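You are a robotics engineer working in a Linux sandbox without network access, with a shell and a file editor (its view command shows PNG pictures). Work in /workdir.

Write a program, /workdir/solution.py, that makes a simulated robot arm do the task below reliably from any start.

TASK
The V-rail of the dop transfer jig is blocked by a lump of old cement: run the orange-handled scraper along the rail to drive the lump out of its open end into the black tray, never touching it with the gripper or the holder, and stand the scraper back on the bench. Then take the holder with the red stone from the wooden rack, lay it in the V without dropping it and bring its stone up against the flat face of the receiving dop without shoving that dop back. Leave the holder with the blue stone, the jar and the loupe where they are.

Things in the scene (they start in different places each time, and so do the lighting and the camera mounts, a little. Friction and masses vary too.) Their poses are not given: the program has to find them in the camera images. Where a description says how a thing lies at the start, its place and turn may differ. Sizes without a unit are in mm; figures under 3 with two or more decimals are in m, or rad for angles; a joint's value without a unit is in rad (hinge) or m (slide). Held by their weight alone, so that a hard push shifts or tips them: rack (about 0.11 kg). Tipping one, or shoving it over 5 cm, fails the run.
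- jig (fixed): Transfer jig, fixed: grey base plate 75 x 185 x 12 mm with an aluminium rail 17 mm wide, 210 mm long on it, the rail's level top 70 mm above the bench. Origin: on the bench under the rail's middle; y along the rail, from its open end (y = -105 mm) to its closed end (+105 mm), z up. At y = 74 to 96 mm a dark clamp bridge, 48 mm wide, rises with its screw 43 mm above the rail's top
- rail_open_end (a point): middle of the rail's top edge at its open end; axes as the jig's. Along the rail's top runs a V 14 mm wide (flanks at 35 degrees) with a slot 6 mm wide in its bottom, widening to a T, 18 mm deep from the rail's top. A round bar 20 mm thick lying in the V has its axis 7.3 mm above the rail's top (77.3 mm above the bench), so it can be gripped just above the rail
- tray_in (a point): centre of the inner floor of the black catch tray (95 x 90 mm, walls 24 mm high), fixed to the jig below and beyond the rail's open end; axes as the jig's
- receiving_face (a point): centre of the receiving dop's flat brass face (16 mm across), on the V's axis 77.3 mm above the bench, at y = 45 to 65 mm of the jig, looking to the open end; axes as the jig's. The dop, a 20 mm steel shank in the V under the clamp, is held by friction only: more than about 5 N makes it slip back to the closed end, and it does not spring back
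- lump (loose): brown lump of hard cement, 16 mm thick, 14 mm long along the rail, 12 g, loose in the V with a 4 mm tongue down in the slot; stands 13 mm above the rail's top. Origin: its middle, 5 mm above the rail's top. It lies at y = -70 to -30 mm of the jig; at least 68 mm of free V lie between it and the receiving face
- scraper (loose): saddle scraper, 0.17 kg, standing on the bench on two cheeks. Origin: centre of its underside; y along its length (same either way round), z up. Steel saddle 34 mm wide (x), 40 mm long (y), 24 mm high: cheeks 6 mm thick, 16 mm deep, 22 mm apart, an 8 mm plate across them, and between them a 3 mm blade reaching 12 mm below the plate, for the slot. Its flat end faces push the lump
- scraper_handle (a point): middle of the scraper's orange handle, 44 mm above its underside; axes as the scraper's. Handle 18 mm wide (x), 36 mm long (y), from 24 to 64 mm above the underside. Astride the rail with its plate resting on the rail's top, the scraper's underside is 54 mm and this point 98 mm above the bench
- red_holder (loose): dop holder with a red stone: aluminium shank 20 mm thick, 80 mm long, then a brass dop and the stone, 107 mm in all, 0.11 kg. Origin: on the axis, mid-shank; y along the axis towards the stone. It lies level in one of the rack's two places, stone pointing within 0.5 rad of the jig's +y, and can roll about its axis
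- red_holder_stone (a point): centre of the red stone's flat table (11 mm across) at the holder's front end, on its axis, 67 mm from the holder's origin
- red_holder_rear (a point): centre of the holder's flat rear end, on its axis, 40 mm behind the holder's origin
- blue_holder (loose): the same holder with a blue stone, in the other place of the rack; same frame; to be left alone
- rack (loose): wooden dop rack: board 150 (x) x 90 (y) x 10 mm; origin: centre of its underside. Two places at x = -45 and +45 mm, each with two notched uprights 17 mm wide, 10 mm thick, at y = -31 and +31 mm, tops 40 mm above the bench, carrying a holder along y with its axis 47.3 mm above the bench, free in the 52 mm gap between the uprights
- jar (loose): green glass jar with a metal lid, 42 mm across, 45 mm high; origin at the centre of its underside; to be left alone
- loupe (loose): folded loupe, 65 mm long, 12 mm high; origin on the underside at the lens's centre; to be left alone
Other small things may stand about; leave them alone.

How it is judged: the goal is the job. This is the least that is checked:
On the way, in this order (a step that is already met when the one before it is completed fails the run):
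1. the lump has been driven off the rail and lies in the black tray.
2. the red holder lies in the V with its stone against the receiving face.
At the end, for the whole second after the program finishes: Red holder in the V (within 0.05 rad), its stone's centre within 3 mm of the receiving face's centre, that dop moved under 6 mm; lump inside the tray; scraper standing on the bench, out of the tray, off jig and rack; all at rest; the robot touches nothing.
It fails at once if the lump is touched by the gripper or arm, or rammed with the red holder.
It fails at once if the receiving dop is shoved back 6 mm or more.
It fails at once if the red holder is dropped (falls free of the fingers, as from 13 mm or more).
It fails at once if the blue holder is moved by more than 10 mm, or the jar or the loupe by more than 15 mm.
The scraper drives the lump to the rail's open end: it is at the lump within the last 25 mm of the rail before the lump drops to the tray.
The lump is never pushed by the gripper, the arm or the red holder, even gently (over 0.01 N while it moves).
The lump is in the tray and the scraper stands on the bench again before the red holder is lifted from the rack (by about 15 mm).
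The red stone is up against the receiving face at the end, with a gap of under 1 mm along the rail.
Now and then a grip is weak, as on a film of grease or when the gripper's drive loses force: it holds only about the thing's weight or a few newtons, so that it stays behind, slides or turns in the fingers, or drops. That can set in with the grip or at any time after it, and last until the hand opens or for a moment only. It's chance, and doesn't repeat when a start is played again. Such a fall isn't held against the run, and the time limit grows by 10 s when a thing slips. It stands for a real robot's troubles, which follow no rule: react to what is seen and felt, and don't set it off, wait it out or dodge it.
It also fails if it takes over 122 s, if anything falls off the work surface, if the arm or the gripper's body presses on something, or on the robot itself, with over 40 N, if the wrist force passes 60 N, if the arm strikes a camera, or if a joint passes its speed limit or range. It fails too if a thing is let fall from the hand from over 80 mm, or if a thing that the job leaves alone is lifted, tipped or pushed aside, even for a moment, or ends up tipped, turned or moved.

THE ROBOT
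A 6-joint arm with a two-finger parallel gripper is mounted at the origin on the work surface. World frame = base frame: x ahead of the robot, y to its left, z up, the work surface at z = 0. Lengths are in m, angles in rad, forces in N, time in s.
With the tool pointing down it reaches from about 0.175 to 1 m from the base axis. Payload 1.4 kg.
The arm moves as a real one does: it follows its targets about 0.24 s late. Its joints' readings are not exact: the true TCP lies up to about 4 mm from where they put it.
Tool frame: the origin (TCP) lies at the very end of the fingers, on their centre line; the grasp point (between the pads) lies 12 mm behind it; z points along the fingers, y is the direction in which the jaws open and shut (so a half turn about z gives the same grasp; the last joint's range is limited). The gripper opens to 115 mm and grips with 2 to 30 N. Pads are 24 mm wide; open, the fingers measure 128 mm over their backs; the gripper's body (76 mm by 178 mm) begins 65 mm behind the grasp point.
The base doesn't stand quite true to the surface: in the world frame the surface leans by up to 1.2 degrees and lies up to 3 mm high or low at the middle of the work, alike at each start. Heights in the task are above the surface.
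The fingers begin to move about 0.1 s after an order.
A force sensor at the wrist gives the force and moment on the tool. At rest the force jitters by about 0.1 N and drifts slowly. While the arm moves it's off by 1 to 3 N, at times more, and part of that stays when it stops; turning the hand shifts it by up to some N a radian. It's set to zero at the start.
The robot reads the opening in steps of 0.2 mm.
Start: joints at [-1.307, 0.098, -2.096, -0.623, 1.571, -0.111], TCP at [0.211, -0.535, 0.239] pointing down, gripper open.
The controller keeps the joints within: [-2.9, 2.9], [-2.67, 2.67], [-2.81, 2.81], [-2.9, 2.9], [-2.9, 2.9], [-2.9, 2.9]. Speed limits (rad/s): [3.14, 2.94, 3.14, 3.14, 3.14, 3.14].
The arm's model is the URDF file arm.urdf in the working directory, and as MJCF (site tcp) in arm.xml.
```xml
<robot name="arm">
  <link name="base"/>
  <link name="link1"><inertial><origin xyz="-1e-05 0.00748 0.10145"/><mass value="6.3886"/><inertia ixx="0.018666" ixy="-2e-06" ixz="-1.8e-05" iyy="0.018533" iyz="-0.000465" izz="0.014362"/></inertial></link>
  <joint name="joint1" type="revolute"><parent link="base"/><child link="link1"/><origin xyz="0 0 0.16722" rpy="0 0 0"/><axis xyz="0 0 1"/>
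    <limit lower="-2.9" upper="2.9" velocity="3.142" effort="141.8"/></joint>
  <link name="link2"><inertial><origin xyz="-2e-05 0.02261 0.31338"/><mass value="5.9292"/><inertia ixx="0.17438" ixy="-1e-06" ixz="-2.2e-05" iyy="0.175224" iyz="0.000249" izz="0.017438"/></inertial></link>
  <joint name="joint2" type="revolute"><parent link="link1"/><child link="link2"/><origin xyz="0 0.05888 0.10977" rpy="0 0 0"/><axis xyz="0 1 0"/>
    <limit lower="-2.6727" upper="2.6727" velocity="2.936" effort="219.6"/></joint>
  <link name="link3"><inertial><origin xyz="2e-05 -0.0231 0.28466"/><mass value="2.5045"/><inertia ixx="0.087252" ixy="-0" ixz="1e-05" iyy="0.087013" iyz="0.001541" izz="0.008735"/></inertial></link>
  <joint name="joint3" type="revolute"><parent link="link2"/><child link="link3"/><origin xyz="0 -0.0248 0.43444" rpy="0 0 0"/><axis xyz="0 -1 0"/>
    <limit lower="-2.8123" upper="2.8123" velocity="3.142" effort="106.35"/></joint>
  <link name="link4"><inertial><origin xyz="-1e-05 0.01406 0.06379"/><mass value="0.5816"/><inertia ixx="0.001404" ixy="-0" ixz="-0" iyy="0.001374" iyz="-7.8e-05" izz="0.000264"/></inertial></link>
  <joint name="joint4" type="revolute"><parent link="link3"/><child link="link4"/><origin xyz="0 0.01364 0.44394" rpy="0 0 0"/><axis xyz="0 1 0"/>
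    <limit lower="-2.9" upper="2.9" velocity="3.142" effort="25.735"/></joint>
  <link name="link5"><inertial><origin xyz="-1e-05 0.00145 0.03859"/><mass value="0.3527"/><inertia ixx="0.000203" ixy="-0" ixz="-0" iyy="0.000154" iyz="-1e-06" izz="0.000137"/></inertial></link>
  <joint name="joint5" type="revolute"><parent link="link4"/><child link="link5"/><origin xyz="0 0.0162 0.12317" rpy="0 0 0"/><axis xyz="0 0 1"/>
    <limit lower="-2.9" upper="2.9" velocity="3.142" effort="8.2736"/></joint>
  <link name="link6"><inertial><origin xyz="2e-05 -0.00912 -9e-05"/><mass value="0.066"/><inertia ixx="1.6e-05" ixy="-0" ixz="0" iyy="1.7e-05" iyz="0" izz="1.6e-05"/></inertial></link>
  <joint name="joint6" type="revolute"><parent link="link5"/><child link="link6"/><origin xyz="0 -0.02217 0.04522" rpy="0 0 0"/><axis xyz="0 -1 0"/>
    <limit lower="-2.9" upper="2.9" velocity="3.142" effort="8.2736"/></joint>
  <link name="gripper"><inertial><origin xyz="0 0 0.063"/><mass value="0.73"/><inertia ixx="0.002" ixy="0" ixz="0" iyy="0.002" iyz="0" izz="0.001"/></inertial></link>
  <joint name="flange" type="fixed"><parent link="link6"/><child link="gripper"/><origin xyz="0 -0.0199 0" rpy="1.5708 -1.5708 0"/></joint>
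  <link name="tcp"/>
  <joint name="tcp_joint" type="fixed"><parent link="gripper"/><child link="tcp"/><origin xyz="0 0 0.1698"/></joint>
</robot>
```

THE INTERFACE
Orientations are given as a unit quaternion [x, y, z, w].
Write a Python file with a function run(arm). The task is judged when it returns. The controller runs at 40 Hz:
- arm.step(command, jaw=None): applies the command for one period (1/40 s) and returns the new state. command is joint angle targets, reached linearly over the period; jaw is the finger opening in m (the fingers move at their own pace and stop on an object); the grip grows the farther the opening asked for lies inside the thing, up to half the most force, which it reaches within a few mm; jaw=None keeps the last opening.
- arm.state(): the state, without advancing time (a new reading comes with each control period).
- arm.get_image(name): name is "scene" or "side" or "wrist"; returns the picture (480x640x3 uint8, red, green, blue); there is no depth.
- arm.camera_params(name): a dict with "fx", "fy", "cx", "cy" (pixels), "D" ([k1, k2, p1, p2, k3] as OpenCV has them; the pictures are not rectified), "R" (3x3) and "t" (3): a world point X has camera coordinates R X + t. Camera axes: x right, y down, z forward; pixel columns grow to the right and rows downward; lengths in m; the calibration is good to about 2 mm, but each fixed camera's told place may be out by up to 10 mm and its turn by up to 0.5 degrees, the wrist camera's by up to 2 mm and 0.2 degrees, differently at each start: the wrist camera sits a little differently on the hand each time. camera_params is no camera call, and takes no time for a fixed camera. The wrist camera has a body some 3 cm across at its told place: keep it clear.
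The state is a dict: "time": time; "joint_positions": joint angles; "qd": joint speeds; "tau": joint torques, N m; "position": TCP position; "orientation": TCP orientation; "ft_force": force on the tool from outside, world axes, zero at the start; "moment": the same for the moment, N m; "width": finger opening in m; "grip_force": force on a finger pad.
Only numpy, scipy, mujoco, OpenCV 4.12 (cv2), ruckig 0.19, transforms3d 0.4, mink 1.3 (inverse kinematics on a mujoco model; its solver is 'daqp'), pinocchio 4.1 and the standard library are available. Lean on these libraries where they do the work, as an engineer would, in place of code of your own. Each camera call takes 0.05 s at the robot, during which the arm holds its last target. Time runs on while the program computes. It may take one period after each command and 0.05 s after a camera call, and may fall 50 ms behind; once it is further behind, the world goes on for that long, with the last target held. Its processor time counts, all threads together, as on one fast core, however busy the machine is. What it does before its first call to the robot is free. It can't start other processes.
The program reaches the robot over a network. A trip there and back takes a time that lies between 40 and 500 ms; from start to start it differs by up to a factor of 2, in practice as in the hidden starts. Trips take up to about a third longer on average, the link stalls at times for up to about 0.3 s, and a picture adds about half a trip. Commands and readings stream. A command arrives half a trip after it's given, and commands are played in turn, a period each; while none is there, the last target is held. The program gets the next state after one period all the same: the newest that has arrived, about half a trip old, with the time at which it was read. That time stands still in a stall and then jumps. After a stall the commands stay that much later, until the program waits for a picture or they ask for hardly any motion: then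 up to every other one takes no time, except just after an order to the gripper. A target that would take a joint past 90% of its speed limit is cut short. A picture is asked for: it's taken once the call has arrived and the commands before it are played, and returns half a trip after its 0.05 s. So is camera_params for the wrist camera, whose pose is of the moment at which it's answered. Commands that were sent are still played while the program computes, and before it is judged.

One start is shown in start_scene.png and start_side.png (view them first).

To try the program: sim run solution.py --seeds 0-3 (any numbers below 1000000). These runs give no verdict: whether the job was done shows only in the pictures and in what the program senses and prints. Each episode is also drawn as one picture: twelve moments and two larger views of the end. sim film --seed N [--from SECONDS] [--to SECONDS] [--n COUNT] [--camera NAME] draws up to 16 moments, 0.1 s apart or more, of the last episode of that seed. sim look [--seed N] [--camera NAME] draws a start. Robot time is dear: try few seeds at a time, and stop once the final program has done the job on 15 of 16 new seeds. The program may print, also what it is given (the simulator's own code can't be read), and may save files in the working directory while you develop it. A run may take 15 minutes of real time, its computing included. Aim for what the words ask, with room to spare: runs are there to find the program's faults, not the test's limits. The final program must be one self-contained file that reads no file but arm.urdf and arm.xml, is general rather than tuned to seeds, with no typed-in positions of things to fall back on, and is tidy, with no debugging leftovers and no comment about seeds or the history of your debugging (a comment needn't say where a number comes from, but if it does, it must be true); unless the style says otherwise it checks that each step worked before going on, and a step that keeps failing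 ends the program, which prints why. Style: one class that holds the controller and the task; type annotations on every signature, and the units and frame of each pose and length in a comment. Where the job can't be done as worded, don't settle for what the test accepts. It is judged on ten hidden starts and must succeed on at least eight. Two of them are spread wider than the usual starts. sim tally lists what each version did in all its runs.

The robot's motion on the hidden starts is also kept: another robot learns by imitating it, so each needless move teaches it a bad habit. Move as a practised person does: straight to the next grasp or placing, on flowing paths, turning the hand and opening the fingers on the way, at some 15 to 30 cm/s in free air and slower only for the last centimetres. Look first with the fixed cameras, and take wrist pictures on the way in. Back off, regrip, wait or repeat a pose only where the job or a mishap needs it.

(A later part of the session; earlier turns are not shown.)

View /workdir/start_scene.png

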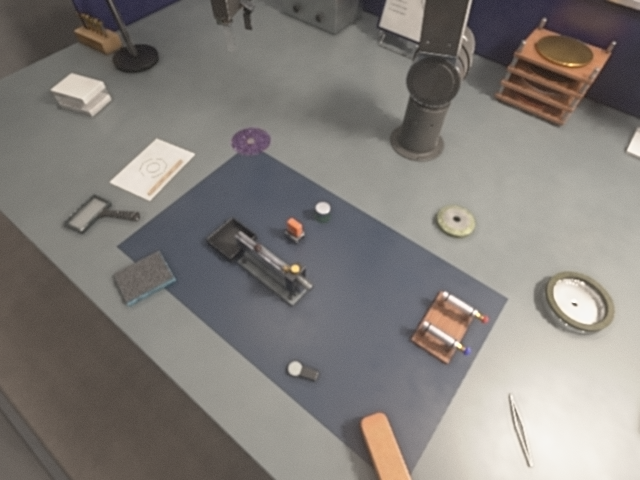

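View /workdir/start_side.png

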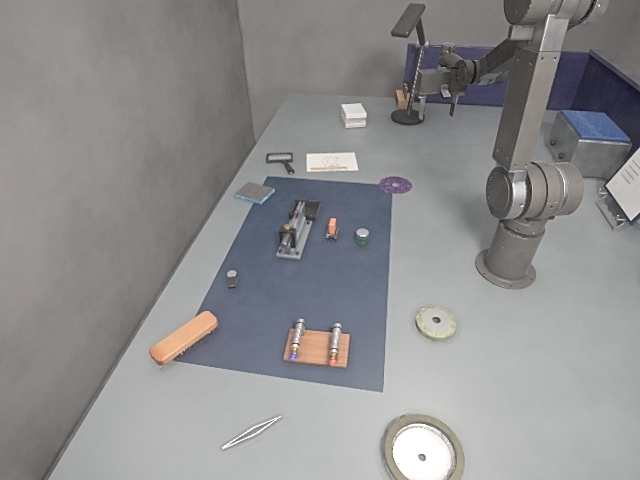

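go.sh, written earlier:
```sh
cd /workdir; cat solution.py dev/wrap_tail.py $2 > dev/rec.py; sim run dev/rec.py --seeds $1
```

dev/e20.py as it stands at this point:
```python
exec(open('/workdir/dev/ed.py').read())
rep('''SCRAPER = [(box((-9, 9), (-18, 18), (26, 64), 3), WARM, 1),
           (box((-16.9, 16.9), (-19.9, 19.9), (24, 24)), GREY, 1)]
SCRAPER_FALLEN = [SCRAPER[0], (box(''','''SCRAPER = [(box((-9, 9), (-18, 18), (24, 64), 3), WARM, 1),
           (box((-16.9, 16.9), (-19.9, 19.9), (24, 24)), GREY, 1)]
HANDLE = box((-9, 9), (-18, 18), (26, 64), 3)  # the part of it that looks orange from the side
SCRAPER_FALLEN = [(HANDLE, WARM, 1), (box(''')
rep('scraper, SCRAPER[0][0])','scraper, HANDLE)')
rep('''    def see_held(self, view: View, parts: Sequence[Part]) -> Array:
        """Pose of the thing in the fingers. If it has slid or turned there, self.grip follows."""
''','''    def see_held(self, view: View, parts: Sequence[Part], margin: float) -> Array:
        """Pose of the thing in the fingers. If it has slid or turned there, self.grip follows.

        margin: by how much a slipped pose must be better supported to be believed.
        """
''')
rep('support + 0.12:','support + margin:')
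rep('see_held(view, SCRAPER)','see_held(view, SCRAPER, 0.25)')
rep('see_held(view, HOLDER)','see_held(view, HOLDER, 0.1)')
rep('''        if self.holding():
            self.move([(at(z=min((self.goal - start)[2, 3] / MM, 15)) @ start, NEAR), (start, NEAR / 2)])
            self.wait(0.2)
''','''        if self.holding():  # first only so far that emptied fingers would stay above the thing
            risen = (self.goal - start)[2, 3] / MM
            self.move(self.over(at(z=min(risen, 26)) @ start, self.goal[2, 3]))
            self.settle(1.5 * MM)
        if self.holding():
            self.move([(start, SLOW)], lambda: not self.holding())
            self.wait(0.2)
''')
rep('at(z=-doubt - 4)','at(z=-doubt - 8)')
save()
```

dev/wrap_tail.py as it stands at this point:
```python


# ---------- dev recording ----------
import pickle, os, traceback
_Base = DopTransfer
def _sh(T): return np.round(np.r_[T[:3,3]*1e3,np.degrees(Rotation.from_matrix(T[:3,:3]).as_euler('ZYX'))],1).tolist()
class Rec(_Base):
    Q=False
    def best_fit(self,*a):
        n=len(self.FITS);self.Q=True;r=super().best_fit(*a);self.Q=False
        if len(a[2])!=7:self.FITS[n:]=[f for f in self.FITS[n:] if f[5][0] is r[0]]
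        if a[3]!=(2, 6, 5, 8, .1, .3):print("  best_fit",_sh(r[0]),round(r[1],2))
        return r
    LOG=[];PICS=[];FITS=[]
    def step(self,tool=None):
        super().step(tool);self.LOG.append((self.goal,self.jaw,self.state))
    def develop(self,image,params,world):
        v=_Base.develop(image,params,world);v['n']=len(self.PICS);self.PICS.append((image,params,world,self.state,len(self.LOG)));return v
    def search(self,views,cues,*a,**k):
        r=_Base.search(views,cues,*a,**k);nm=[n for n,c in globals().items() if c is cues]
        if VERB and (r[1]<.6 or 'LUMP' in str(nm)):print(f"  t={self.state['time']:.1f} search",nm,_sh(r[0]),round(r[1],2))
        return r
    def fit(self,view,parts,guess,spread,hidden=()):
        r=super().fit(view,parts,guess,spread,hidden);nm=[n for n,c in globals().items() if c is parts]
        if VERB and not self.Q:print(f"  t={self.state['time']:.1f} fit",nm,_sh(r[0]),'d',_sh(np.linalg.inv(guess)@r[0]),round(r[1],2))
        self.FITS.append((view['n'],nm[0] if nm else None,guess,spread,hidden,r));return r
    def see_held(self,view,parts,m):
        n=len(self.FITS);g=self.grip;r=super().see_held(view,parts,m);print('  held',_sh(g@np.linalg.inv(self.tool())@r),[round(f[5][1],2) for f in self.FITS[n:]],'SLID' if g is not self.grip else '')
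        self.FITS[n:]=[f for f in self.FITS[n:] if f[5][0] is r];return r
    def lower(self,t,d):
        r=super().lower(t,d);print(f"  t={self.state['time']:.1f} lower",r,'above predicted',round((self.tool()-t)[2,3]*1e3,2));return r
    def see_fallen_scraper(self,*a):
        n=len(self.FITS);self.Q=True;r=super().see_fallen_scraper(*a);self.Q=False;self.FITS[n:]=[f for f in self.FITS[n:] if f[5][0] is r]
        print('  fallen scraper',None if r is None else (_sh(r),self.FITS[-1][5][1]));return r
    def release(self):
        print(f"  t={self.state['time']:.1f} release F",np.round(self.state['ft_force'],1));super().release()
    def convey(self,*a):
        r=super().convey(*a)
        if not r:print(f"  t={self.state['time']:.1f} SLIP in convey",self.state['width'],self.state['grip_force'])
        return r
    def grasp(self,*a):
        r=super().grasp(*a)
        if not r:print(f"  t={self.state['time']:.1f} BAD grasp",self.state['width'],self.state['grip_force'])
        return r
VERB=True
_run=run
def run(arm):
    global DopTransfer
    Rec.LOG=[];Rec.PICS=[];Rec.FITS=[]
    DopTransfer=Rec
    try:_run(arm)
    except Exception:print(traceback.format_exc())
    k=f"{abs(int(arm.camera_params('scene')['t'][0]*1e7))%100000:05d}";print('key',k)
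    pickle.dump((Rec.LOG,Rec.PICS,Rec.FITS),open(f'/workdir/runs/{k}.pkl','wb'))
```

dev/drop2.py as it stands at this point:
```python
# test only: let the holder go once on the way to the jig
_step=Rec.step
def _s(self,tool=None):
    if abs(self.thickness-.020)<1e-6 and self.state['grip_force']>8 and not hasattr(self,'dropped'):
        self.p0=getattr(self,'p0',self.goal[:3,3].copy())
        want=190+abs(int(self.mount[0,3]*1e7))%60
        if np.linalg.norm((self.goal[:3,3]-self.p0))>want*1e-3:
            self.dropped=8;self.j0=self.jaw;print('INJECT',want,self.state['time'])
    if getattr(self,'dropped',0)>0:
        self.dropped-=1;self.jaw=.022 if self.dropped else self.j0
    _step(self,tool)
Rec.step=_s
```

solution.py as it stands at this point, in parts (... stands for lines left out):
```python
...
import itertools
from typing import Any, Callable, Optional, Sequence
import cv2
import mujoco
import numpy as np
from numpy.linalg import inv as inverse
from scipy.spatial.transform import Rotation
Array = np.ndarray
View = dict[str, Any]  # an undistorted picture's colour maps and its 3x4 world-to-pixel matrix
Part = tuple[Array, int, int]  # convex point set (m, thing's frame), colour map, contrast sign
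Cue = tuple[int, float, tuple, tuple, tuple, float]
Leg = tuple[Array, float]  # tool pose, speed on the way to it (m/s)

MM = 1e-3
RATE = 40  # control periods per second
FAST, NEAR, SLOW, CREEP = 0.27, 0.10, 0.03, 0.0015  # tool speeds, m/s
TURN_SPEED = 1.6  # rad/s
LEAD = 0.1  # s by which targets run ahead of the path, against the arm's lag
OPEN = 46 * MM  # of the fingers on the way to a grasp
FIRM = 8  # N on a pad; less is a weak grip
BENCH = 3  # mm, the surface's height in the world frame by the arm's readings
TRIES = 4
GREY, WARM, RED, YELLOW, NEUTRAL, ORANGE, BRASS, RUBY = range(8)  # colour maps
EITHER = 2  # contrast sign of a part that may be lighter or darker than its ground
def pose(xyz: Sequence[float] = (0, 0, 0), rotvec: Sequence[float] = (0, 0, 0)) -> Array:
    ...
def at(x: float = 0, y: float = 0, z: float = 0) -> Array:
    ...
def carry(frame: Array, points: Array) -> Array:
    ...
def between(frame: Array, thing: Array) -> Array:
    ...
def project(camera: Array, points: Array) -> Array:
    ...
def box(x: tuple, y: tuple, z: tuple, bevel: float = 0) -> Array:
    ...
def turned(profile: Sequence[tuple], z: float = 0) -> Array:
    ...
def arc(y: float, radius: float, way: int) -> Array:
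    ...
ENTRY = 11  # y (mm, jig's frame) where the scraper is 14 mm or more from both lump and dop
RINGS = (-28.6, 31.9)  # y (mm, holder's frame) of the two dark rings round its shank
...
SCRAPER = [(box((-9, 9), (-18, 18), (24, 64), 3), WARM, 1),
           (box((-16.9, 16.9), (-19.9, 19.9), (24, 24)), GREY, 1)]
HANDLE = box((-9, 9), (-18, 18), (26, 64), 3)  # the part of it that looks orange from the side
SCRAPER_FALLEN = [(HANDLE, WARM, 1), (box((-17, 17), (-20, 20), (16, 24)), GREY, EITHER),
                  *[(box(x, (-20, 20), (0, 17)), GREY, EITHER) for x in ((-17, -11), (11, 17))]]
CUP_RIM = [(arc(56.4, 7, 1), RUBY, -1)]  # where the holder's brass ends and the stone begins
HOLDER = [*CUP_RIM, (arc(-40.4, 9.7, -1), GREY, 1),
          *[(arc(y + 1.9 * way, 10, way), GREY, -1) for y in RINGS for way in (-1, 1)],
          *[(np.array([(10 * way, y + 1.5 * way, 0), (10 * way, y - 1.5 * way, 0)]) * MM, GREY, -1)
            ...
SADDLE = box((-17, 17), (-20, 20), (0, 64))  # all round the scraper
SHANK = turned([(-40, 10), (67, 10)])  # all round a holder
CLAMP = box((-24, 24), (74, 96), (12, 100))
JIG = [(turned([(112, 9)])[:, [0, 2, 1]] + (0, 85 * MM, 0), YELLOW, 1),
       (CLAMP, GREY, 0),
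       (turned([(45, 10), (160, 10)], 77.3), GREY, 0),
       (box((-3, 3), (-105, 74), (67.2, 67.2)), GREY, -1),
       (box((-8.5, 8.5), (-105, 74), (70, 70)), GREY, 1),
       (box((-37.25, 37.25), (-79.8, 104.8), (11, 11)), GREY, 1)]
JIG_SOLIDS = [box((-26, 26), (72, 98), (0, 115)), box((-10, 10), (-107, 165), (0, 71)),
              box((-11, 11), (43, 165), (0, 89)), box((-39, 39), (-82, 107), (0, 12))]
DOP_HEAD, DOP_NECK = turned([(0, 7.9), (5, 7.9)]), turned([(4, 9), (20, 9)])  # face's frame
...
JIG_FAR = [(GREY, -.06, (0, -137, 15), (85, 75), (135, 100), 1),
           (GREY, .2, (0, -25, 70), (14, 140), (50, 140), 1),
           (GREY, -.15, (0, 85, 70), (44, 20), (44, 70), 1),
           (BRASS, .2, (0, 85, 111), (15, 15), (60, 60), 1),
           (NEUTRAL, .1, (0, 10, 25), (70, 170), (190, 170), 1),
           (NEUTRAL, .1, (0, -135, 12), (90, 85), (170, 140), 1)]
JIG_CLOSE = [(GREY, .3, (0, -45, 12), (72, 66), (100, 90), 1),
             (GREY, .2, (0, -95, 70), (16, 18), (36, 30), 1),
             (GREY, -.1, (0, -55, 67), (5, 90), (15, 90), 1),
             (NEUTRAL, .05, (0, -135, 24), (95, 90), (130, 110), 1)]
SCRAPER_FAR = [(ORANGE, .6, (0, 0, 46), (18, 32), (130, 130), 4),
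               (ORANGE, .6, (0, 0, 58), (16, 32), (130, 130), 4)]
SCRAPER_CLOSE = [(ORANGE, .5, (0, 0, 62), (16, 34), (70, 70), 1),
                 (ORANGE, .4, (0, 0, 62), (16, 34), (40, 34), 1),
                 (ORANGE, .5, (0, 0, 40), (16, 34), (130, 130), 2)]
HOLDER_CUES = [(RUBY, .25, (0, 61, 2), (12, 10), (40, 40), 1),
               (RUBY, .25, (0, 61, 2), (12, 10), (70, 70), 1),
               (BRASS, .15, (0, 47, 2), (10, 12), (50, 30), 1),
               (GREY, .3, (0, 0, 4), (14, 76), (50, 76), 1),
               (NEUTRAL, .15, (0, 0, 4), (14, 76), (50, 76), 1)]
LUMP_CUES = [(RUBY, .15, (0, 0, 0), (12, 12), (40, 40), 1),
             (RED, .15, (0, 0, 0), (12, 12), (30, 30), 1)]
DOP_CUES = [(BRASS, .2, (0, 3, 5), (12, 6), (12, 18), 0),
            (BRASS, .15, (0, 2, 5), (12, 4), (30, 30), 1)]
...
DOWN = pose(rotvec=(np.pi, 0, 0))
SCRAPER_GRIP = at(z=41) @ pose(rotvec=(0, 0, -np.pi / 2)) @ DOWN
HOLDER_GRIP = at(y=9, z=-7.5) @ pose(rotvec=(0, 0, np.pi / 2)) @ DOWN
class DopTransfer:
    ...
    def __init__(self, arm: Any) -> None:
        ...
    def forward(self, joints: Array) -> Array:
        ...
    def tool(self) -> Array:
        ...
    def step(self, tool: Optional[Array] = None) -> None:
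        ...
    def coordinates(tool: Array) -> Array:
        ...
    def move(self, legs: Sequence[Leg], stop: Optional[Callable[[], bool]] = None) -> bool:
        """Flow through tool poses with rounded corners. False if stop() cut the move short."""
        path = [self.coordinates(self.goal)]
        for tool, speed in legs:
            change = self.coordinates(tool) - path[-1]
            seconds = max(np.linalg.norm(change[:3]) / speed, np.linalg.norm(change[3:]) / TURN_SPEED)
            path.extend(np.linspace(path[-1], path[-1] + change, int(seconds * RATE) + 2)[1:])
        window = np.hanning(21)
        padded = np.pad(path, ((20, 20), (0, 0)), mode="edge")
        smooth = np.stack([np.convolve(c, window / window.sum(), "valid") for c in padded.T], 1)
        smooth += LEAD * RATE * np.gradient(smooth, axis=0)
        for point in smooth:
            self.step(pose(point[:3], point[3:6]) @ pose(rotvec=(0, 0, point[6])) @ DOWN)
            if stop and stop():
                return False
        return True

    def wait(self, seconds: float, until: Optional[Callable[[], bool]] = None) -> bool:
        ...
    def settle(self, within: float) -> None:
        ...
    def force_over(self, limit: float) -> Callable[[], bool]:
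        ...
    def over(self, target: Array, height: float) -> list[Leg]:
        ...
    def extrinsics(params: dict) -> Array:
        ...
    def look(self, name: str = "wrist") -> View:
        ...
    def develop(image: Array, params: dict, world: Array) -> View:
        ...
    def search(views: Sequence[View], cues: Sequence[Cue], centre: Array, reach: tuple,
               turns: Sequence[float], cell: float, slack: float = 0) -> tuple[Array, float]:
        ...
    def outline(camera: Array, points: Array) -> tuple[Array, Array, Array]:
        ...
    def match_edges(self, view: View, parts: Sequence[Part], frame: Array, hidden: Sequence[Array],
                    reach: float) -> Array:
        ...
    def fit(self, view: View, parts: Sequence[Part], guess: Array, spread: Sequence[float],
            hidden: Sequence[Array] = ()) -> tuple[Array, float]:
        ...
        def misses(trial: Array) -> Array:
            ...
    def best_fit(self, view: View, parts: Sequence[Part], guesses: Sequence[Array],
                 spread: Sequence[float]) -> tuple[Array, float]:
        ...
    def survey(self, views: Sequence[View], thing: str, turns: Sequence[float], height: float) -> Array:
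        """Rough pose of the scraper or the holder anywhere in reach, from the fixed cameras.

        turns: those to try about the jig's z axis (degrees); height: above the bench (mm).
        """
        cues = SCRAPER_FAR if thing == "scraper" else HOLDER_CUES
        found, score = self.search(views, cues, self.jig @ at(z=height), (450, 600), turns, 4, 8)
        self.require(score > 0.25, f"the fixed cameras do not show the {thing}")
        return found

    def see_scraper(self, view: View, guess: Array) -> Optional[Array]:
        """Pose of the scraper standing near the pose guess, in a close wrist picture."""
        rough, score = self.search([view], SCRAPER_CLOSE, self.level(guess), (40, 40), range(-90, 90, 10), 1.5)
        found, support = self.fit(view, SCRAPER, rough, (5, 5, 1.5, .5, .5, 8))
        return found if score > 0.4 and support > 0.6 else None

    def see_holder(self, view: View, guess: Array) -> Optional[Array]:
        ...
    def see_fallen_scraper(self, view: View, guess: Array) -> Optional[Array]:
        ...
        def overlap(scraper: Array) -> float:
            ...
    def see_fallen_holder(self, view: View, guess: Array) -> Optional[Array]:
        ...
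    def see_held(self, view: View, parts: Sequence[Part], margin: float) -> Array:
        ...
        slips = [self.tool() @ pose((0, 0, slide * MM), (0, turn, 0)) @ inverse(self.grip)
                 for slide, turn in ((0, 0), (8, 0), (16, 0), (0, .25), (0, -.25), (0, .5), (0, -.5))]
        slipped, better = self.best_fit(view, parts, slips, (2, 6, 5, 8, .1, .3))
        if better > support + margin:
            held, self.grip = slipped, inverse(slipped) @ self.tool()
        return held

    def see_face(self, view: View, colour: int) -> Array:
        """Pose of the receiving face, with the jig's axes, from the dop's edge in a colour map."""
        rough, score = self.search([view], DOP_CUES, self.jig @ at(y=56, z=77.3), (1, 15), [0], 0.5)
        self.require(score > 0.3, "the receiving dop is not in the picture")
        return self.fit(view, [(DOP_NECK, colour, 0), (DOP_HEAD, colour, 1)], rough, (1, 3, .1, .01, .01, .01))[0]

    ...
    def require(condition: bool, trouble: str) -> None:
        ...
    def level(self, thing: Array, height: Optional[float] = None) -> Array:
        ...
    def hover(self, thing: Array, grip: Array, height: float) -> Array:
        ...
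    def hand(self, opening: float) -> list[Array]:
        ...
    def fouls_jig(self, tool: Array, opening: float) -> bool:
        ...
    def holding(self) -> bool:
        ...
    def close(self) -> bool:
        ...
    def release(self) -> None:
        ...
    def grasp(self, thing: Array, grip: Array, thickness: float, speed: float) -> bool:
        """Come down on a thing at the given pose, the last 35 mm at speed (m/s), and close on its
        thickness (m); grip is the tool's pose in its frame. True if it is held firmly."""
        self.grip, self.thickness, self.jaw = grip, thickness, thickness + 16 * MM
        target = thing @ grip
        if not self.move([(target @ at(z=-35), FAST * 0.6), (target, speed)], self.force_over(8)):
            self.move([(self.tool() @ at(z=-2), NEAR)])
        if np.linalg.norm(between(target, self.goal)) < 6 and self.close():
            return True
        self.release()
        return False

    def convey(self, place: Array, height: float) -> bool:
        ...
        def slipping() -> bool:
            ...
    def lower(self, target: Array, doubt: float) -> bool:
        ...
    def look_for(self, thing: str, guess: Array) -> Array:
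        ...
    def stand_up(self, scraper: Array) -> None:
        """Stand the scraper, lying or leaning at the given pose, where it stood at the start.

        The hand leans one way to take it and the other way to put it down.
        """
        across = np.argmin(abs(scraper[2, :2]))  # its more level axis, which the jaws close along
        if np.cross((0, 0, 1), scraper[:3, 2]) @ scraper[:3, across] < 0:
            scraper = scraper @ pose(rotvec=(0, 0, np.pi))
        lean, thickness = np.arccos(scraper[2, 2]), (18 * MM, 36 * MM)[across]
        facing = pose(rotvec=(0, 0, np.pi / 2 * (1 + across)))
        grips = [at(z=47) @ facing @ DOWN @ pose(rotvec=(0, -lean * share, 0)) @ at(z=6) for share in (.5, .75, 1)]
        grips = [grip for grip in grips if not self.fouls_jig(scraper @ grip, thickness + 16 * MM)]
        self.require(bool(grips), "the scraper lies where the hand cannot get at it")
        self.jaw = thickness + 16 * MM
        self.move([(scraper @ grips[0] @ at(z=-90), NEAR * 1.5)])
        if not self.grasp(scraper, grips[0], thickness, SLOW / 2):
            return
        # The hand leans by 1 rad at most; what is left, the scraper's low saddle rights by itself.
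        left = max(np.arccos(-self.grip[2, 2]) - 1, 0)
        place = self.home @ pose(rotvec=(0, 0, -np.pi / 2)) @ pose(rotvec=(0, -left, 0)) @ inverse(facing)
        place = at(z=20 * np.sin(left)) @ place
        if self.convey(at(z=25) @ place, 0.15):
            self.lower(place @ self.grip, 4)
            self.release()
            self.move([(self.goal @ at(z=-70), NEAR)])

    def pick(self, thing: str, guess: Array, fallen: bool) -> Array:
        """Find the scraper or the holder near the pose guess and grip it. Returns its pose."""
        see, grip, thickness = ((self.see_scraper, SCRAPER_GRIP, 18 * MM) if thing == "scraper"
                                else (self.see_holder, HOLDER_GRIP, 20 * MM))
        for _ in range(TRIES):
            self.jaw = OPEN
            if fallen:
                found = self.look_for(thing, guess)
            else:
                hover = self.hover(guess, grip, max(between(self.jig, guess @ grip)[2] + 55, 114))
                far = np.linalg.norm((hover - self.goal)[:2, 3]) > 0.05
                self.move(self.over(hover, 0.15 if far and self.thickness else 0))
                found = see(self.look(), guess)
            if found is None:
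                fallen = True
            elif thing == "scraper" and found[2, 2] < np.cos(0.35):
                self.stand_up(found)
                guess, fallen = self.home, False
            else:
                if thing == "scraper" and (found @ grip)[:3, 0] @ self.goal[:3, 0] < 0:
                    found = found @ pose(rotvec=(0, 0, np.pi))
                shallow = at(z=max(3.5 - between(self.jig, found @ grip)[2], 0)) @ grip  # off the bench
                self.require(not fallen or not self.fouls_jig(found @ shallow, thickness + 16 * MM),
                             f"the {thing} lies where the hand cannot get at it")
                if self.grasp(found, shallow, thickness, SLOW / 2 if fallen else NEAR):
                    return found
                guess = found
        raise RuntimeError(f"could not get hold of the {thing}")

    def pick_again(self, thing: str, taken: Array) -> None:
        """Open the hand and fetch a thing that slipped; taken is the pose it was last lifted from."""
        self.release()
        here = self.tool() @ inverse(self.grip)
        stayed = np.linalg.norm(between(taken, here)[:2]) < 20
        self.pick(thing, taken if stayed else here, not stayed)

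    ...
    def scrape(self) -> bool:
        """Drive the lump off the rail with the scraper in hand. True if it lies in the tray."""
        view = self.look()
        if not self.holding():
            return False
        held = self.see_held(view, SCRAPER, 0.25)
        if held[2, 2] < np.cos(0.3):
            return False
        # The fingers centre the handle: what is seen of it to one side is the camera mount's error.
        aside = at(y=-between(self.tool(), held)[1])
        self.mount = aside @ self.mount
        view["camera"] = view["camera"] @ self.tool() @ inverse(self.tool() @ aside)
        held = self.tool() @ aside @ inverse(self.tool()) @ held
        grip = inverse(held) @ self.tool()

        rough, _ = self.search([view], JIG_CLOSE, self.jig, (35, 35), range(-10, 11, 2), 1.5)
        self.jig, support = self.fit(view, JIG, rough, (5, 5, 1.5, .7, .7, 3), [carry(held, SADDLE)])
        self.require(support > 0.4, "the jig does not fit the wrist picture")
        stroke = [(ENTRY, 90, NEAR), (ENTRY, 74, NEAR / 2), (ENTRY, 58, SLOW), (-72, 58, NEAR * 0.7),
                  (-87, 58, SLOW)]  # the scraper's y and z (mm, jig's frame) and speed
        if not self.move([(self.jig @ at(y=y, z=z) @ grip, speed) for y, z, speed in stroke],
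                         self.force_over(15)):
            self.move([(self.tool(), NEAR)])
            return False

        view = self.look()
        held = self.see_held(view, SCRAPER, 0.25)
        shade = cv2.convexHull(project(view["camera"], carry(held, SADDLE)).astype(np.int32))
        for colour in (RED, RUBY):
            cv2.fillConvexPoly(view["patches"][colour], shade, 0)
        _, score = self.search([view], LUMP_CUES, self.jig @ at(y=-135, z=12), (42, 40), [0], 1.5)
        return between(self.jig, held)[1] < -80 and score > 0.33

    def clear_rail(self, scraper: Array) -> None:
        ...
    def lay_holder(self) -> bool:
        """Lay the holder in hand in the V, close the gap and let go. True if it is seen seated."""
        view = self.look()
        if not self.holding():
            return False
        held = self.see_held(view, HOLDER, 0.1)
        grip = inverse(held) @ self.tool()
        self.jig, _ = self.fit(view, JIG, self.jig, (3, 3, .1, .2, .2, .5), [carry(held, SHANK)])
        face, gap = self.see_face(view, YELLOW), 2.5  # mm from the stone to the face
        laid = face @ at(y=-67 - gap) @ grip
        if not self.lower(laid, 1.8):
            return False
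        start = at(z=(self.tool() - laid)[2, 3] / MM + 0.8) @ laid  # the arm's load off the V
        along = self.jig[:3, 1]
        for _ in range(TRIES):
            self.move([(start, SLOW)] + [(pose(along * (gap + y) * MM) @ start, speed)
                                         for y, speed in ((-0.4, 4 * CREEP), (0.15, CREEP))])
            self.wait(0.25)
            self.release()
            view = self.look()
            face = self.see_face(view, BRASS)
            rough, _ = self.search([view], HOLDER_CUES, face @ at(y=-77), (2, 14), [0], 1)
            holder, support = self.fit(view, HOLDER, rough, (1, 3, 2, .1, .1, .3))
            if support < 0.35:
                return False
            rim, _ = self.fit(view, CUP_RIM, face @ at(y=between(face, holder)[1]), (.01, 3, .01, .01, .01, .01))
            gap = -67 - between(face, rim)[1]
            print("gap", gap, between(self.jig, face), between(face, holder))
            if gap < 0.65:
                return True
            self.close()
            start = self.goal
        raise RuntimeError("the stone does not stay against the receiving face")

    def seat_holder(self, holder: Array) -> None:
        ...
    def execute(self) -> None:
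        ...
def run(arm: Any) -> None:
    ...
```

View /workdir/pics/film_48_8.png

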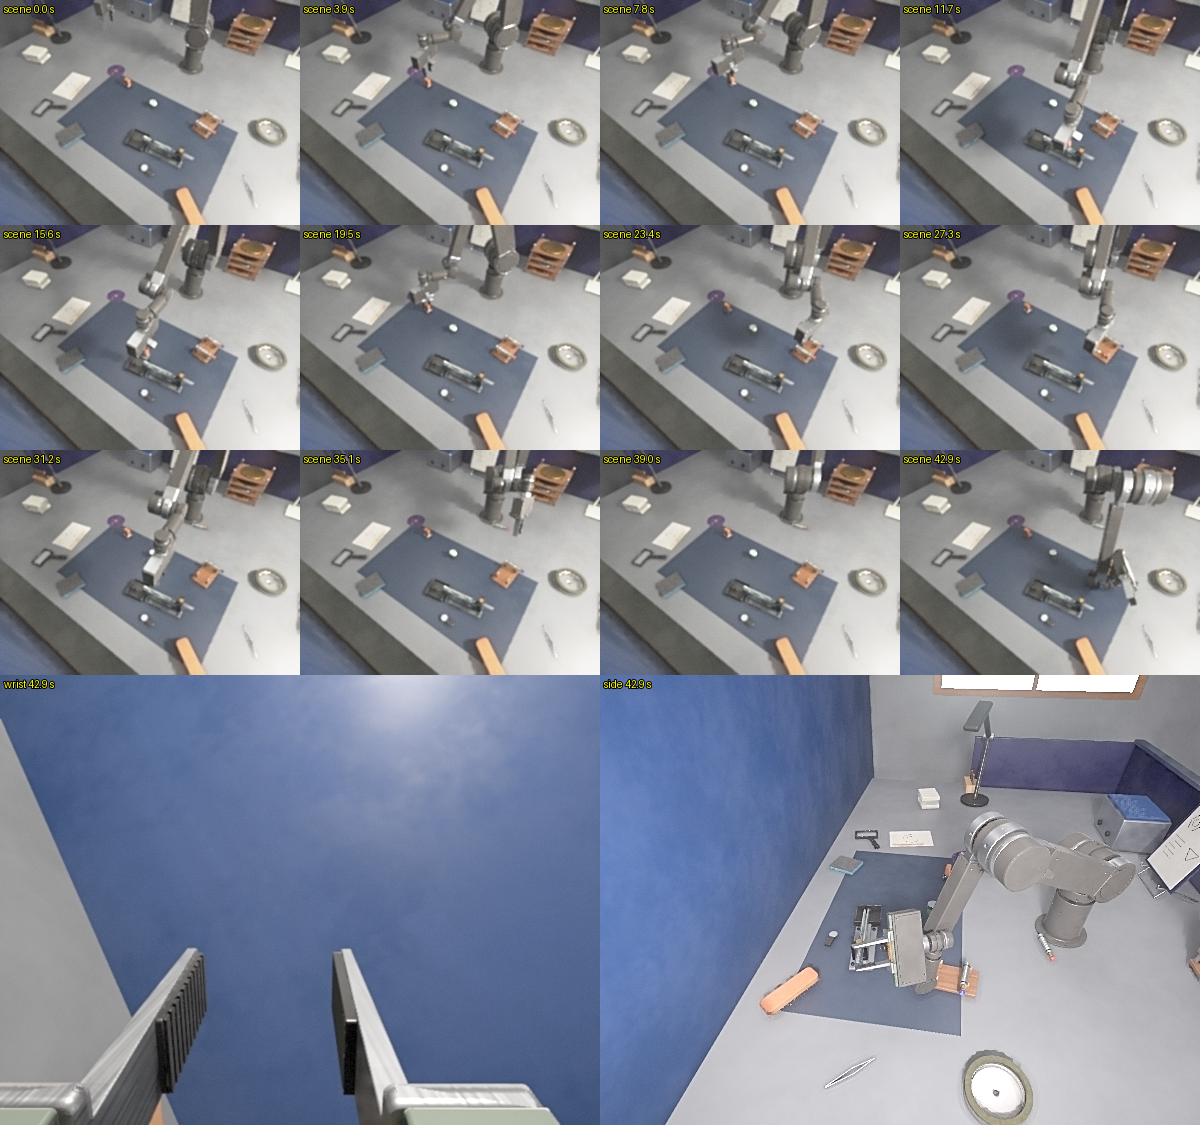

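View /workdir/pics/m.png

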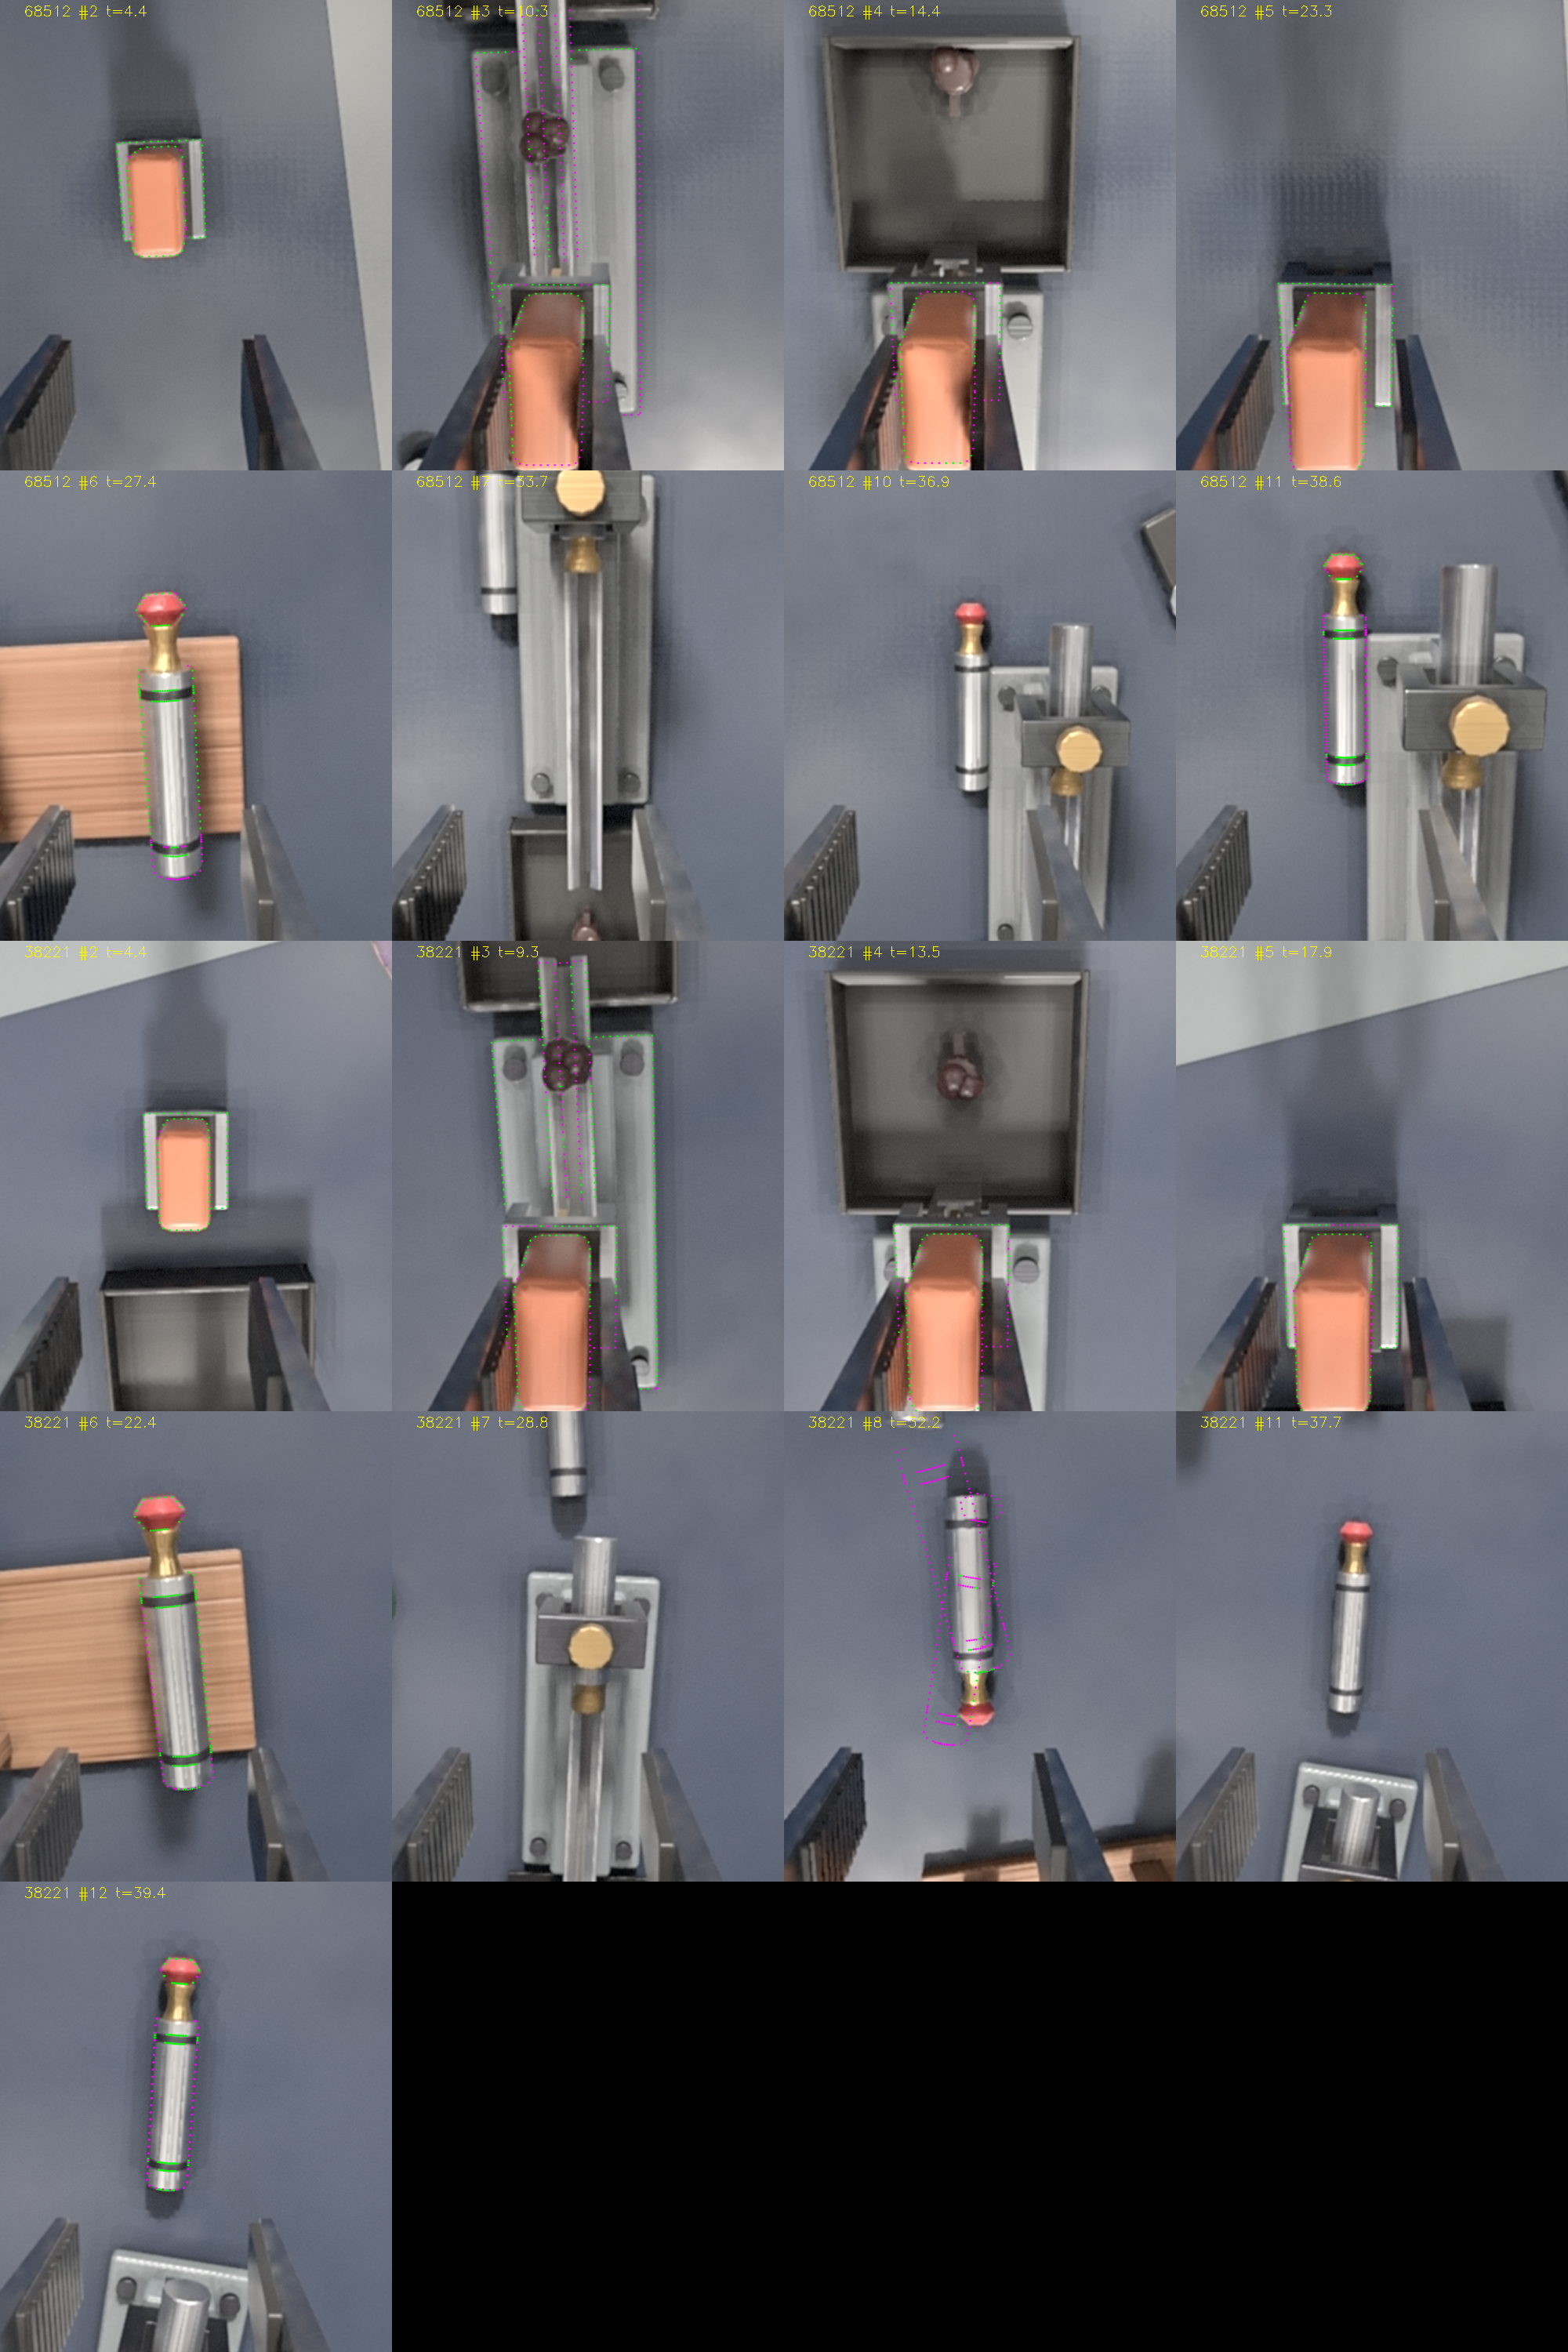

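```bash
cd /workdir && cat > dev/e21.py <<'E'
exec(open('/workdir/dev/ed.py').read())
cut('    def see_held(','    def see_face(','''    def see_held(self, view: View, parts: Sequence[Part]) -> tuple[Array, float]:
        """Pose and support of the thing in the fingers, taken to be about as it was gripped."""
        return self.fit(view, parts, self.tool() @ inverse(self.grip), (2, 3, 2, .3, .1, .3))

    def see_held_holder(self, view: View) -> Array:
        """Pose of the holder in the fingers. If it has slid or turned there, self.grip follows."""
        held, support = self.see_held(view, HOLDER)
        slips = [self.tool() @ pose((0, 0, slide * MM), (0, turn, 0)) @ inverse(self.grip)
                 for slide, turn in ((0, 0), (6, 0), (0, .25), (0, -.25), (0, .5), (0, -.5))]
        slipped, better = self.best_fit(view, HOLDER, slips, (2, 6, 5, 8, .1, .3))
        if better > support + 0.1:
            held, self.grip = slipped, inverse(slipped) @ self.tool()
        return held

''')
rep('''        if not self.holding():
            return False
        held = self.see_held(view, SCRAPER, 0.25)
        if held[2, 2] < np.cos(0.3):
            return False
''','''        held, support = self.see_held(view, SCRAPER)
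        if not self.holding() or support < 0.3:
            return False
''')
rep('held = self.see_held(view, SCRAPER, 0.25)','held, _ = self.see_held(view, SCRAPER)')
rep('self.see_held(view, HOLDER, 0.1)','self.see_held_holder(view)')
rep('''        for tool, speed in legs:
''','''        for tool, speed in legs:
            self.require(REACH[0] < np.hypot(*tool[:2, 3]) < REACH[1], "the next pose is out of the arm's reach")
''')
rep('TURN_SPEED = 1.6','REACH = (0.18, 0.93)  # m from the base axis, for the TCP with the hand down\nTURN_SPEED = 1.6')
rep('''        self.release()
        here = self.tool() @ inverse(self.grip)
''','''        here = self.tool() @ inverse(self.grip)
        self.release()
''')
cut('                shallow = at(','                    return found','''                taking = self.free_grip(thing, found, grip, thickness) if fallen else grip
                if self.grasp(found, taking, thickness, SLOW / 2 if fallen else NEAR):
''')
rep('''    def pick(self''','''    def free_grip(self, thing: str, found: Array, usual: Array, thickness: float) -> Array:
        """Tool pose, in the frame of a fallen thing at the pose found, that keeps the hand off
        the bench and the jig; usual is the grip to start from, thickness the thing's (m)."""
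        ways = itertools.product((0, .3, -.3), (0, 16, -20)) if thing == "holder" else [(0, 0)]
        for lean, along in ways:  # rad about the jaws' axis, mm along the thing
            grip = at(y=along) @ usual @ at(z=-7.5) @ pose(rotvec=(0, lean, 0)) @ at(z=7.5)
            lowest = carry(inverse(self.jig) @ found @ grip, self.hand(thickness)[0])[:, 2].min() / MM
            grip = at(z=max(3.5 - lowest, 0)) @ grip
            if not self.fouls_jig(found @ grip, thickness + 16 * MM):
                return grip
        raise RuntimeError(f"the {thing} lies where the hand cannot get at it")

    def pick(self''')
save()
E
python dev/e21.py
python - <<'E'
s=open('/workdir/dev/wrap_tail.py').read()
i=s.index('    def see_held(');j=s.index('    def lower(')
s=s[:i]+'''    def see_held_holder(self,view):
        n=len(self.FITS);g=self.grip;r=super().see_held_holder(view);print('  held',_sh(g@np.linalg.inv(self.tool())@r),[round(f[5][1],2) for f in self.FITS[n:]],'SLID' if g is not self.grip else '')
        self.FITS[n:]=[f for f in self.FITS[n:] if f[5][0] is r];return r
'''+s[j:]
s=s.replace("if len(a[2])!=7:","if a[3]!=(2, 6, 5, 8, .1, .3):")
open('/workdir/dev/wrap_tail.py','w').write(s)
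E
sed -i 's/want=190+abs(int(self.mount\[0,3\]\*1e7))%60/want=217/' dev/drop2.py
bash dev/go.sh 11,12 dev/drop2.py
```

```text
seed 11: ran (46.12 s, 1.18 s of it while the program computed)
  peaks (forces smoothed over 0.04 s; joint_speed as a share of its limit): {'wrist_N': 13.57, 'joint_speed': 0.32}
  printed:
      t=1.1 search ['JIG_FAR'] [535.9, -114.6, 3.0, -12.0, 0.0, 0.0] 0.55
      t=1.1 search ['JIG_FAR'] [533.0, -113.8, 3.0, -14.0, 0.0, 0.0] 0.56
      t=4.4 fit ['SCRAPER'] [490.3, -333.0, 2.8, -13.5, 0.1, -0.0] d [0.1, 1.0, -0.2, 0.5, 0.1, -0.0] 0.96
      t=9.4 fit ['SCRAPER'] [535.3, -102.8, 108.0, -14.0, -0.0, -0.0] d [-0.4, 0.3, -0.3, -0.0, 0.0, 0.0] 1.0
      t=9.4 fit ['JIG'] [533.3, -97.6, 2.7, -11.8, 0.2, 0.0] d [-0.0, 1.0, -0.3, 0.2, 0.2, 0.0] 0.72
      t=13.4 fit ['SCRAPER'] [515.8, -183.0, 60.9, -11.8, 0.2, 0.0] d [0.0, 0.1, -0.1, -0.0, -0.0, -0.0] 0.91
      t=13.4 search ['LUMP_CUES'] [502.5, -245.9, 14.6, -11.8, 0.2, 0.0] 0.65
      t=16.8 lower True above predicted 0.56
      t=16.8 release F [-1.1  0.5  2.8]
      t=17.8 fit ['SCRAPER'] [491.1, -333.4, 2.7, -14.0, 0.2, -0.0] d [0.8, 1.4, -0.1, -0.5, -0.0, -0.0] 0.95
      t=22.2 fit ['HOLDER'] [572.6, 281.5, 49.8, 0.4, 0.2, 0.1] d [-0.1, -0.7, -0.5, 1.4, -0.0, 0.1] 0.78
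    INJECT 217 25.5333
      t=26.2 SLIP in convey 0.015372 0.0
      t=26.2 release F [ 0.8 -0.5  0. ]
      best_fit [551.4, 85.8, 12.0, -6.1, 0.2, 0.1] 0.57
      best_fit [551.5, 86.1, 13.4, -6.1, 0.3, 0.8] 0.57
      t=38.7 fit ['HOLDER'] [528.5, -123.8, 99.3, -11.8, 0.2, 0.0] d [0.2, -0.6, -0.0, -0.0, -0.0, -0.0] 0.89
      held [0.2, -0.6, -0.0, -0.0, -0.0, -0.0] [0.89, 0.86, 0.84, 0.71, 0.58, 0.05, 0.45] 
      t=38.7 fit ['JIG'] [532.8, -101.4, 2.3, -11.7, 0.1, 0.1] d [0.2, -3.8, -0.0, 0.1, -0.1, 0.0] 0.83
      t=38.7 fit [] [542.2, -54.3, 79.6, -11.7, 0.1, 0.1] d [-0.0, -0.4, 0.0, -0.0, 0.0, 0.0] 0.49
      t=41.1 lower True above predicted 0.41
      t=42.7 release F [ 0.2 -5.3 -0.9]
      t=43.5 fit [] [542.0, -55.3, 79.6, -11.7, 0.1, 0.1] d [0.0, -2.0, 0.0, 0.0, 0.0, 0.0] 0.68
      t=43.5 fit ['HOLDER'] [527.8, -120.8, 79.2, -11.7, 0.1, 0.1] d [0.3, 1.0, -0.3, -0.0, 0.0, -0.0] 0.45
      t=43.5 fit ['CUP_RIM'] [528.4, -120.8, 79.5, -11.7, 0.1, 0.1] d [-0.0, 0.1, -0.0, 0.0, -0.0, -0.0] 1.0
    gap -0.1216929686982553 [-0.48513526 47.03570249 77.300442  ] [ -0.66029807 -66.99775445  -0.34271072]
    key 38221
seed 12: ran (34.05 s, 0.91 s of it while the program computed)
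  peaks (forces smoothed over 0.04 s; joint_speed as a share of its limit): {'wrist_N': 7.79, 'joint_speed': 0.34}
  printed:
      t=1.2 search ['JIG_FAR'] [572.8, -31.7, 3.0, -4.0, 0.0, 0.0] 0.51
      t=1.2 search ['JIG_FAR'] [572.8, -31.7, 3.0, -8.0, 0.0, 0.0] 0.5
      t=4.8 fit ['SCRAPER'] [507.7, -270.8, 3.5, -17.1, 0.1, -0.0] d [0.7, 0.8, 0.5, 0.9, 0.1, -0.0] 0.97
      t=10.1 fit ['SCRAPER'] [575.0, -20.9, 108.2, -8.0, 0.0, -0.0] d [0.7, 0.0, 0.2, -0.0, 0.0, -0.0] 0.66
      t=10.1 fit ['JIG'] [565.8, -23.2, 4.2, -8.0, -0.2, -0.2] d [-0.7, 1.4, 1.2, -0.0, -0.2, -0.2] 0.88
      t=14.2 fit ['SCRAPER'] [553.2, -109.7, 62.5, -8.0, -0.2, -0.2] d [-0.2, -0.7, 0.2, 0.0, -0.0, -0.0] 0.86
      t=14.2 search ['LUMP_CUES'] [543.8, -179.2, 16.6, -8.0, -0.2, -0.2] 0.62
      t=17.6 lower True above predicted 0.72
      t=17.6 release F [-1.   0.5  2.3]
      t=18.6 fit ['SCRAPER'] [508.7, -271.6, 3.9, -17.8, -0.2, -0.2] d [1.2, 4.0, 0.4, -0.7, 0.0, -0.0] 0.97
      t=23.1 fit ['HOLDER'] [498.9, 330.3, 51.4, 1.6, -0.1, -0.2] d [-0.6, -0.8, 1.1, 0.6, -0.0, 0.0] 0.93
    INJECT 217 26.4917
      t=27.2 SLIP in convey 0.014823 0.0
      t=27.2 release F [-1.   0.5  0.5]
      best_fit [493.3, 116.9, 14.4, -4.0, -0.2, -0.1] 0.5
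      best_fit [493.3, 116.9, 14.5, -4.0, -0.1, -0.3] 0.5
    Stopped: the holder lies where the hand cannot get at it
    key 35314
seed 11 drawn, picture: /workdir/pics/film_50_11.png
seed 12 drawn, picture: /workdir/pics/film_50_12.png
2 run
```

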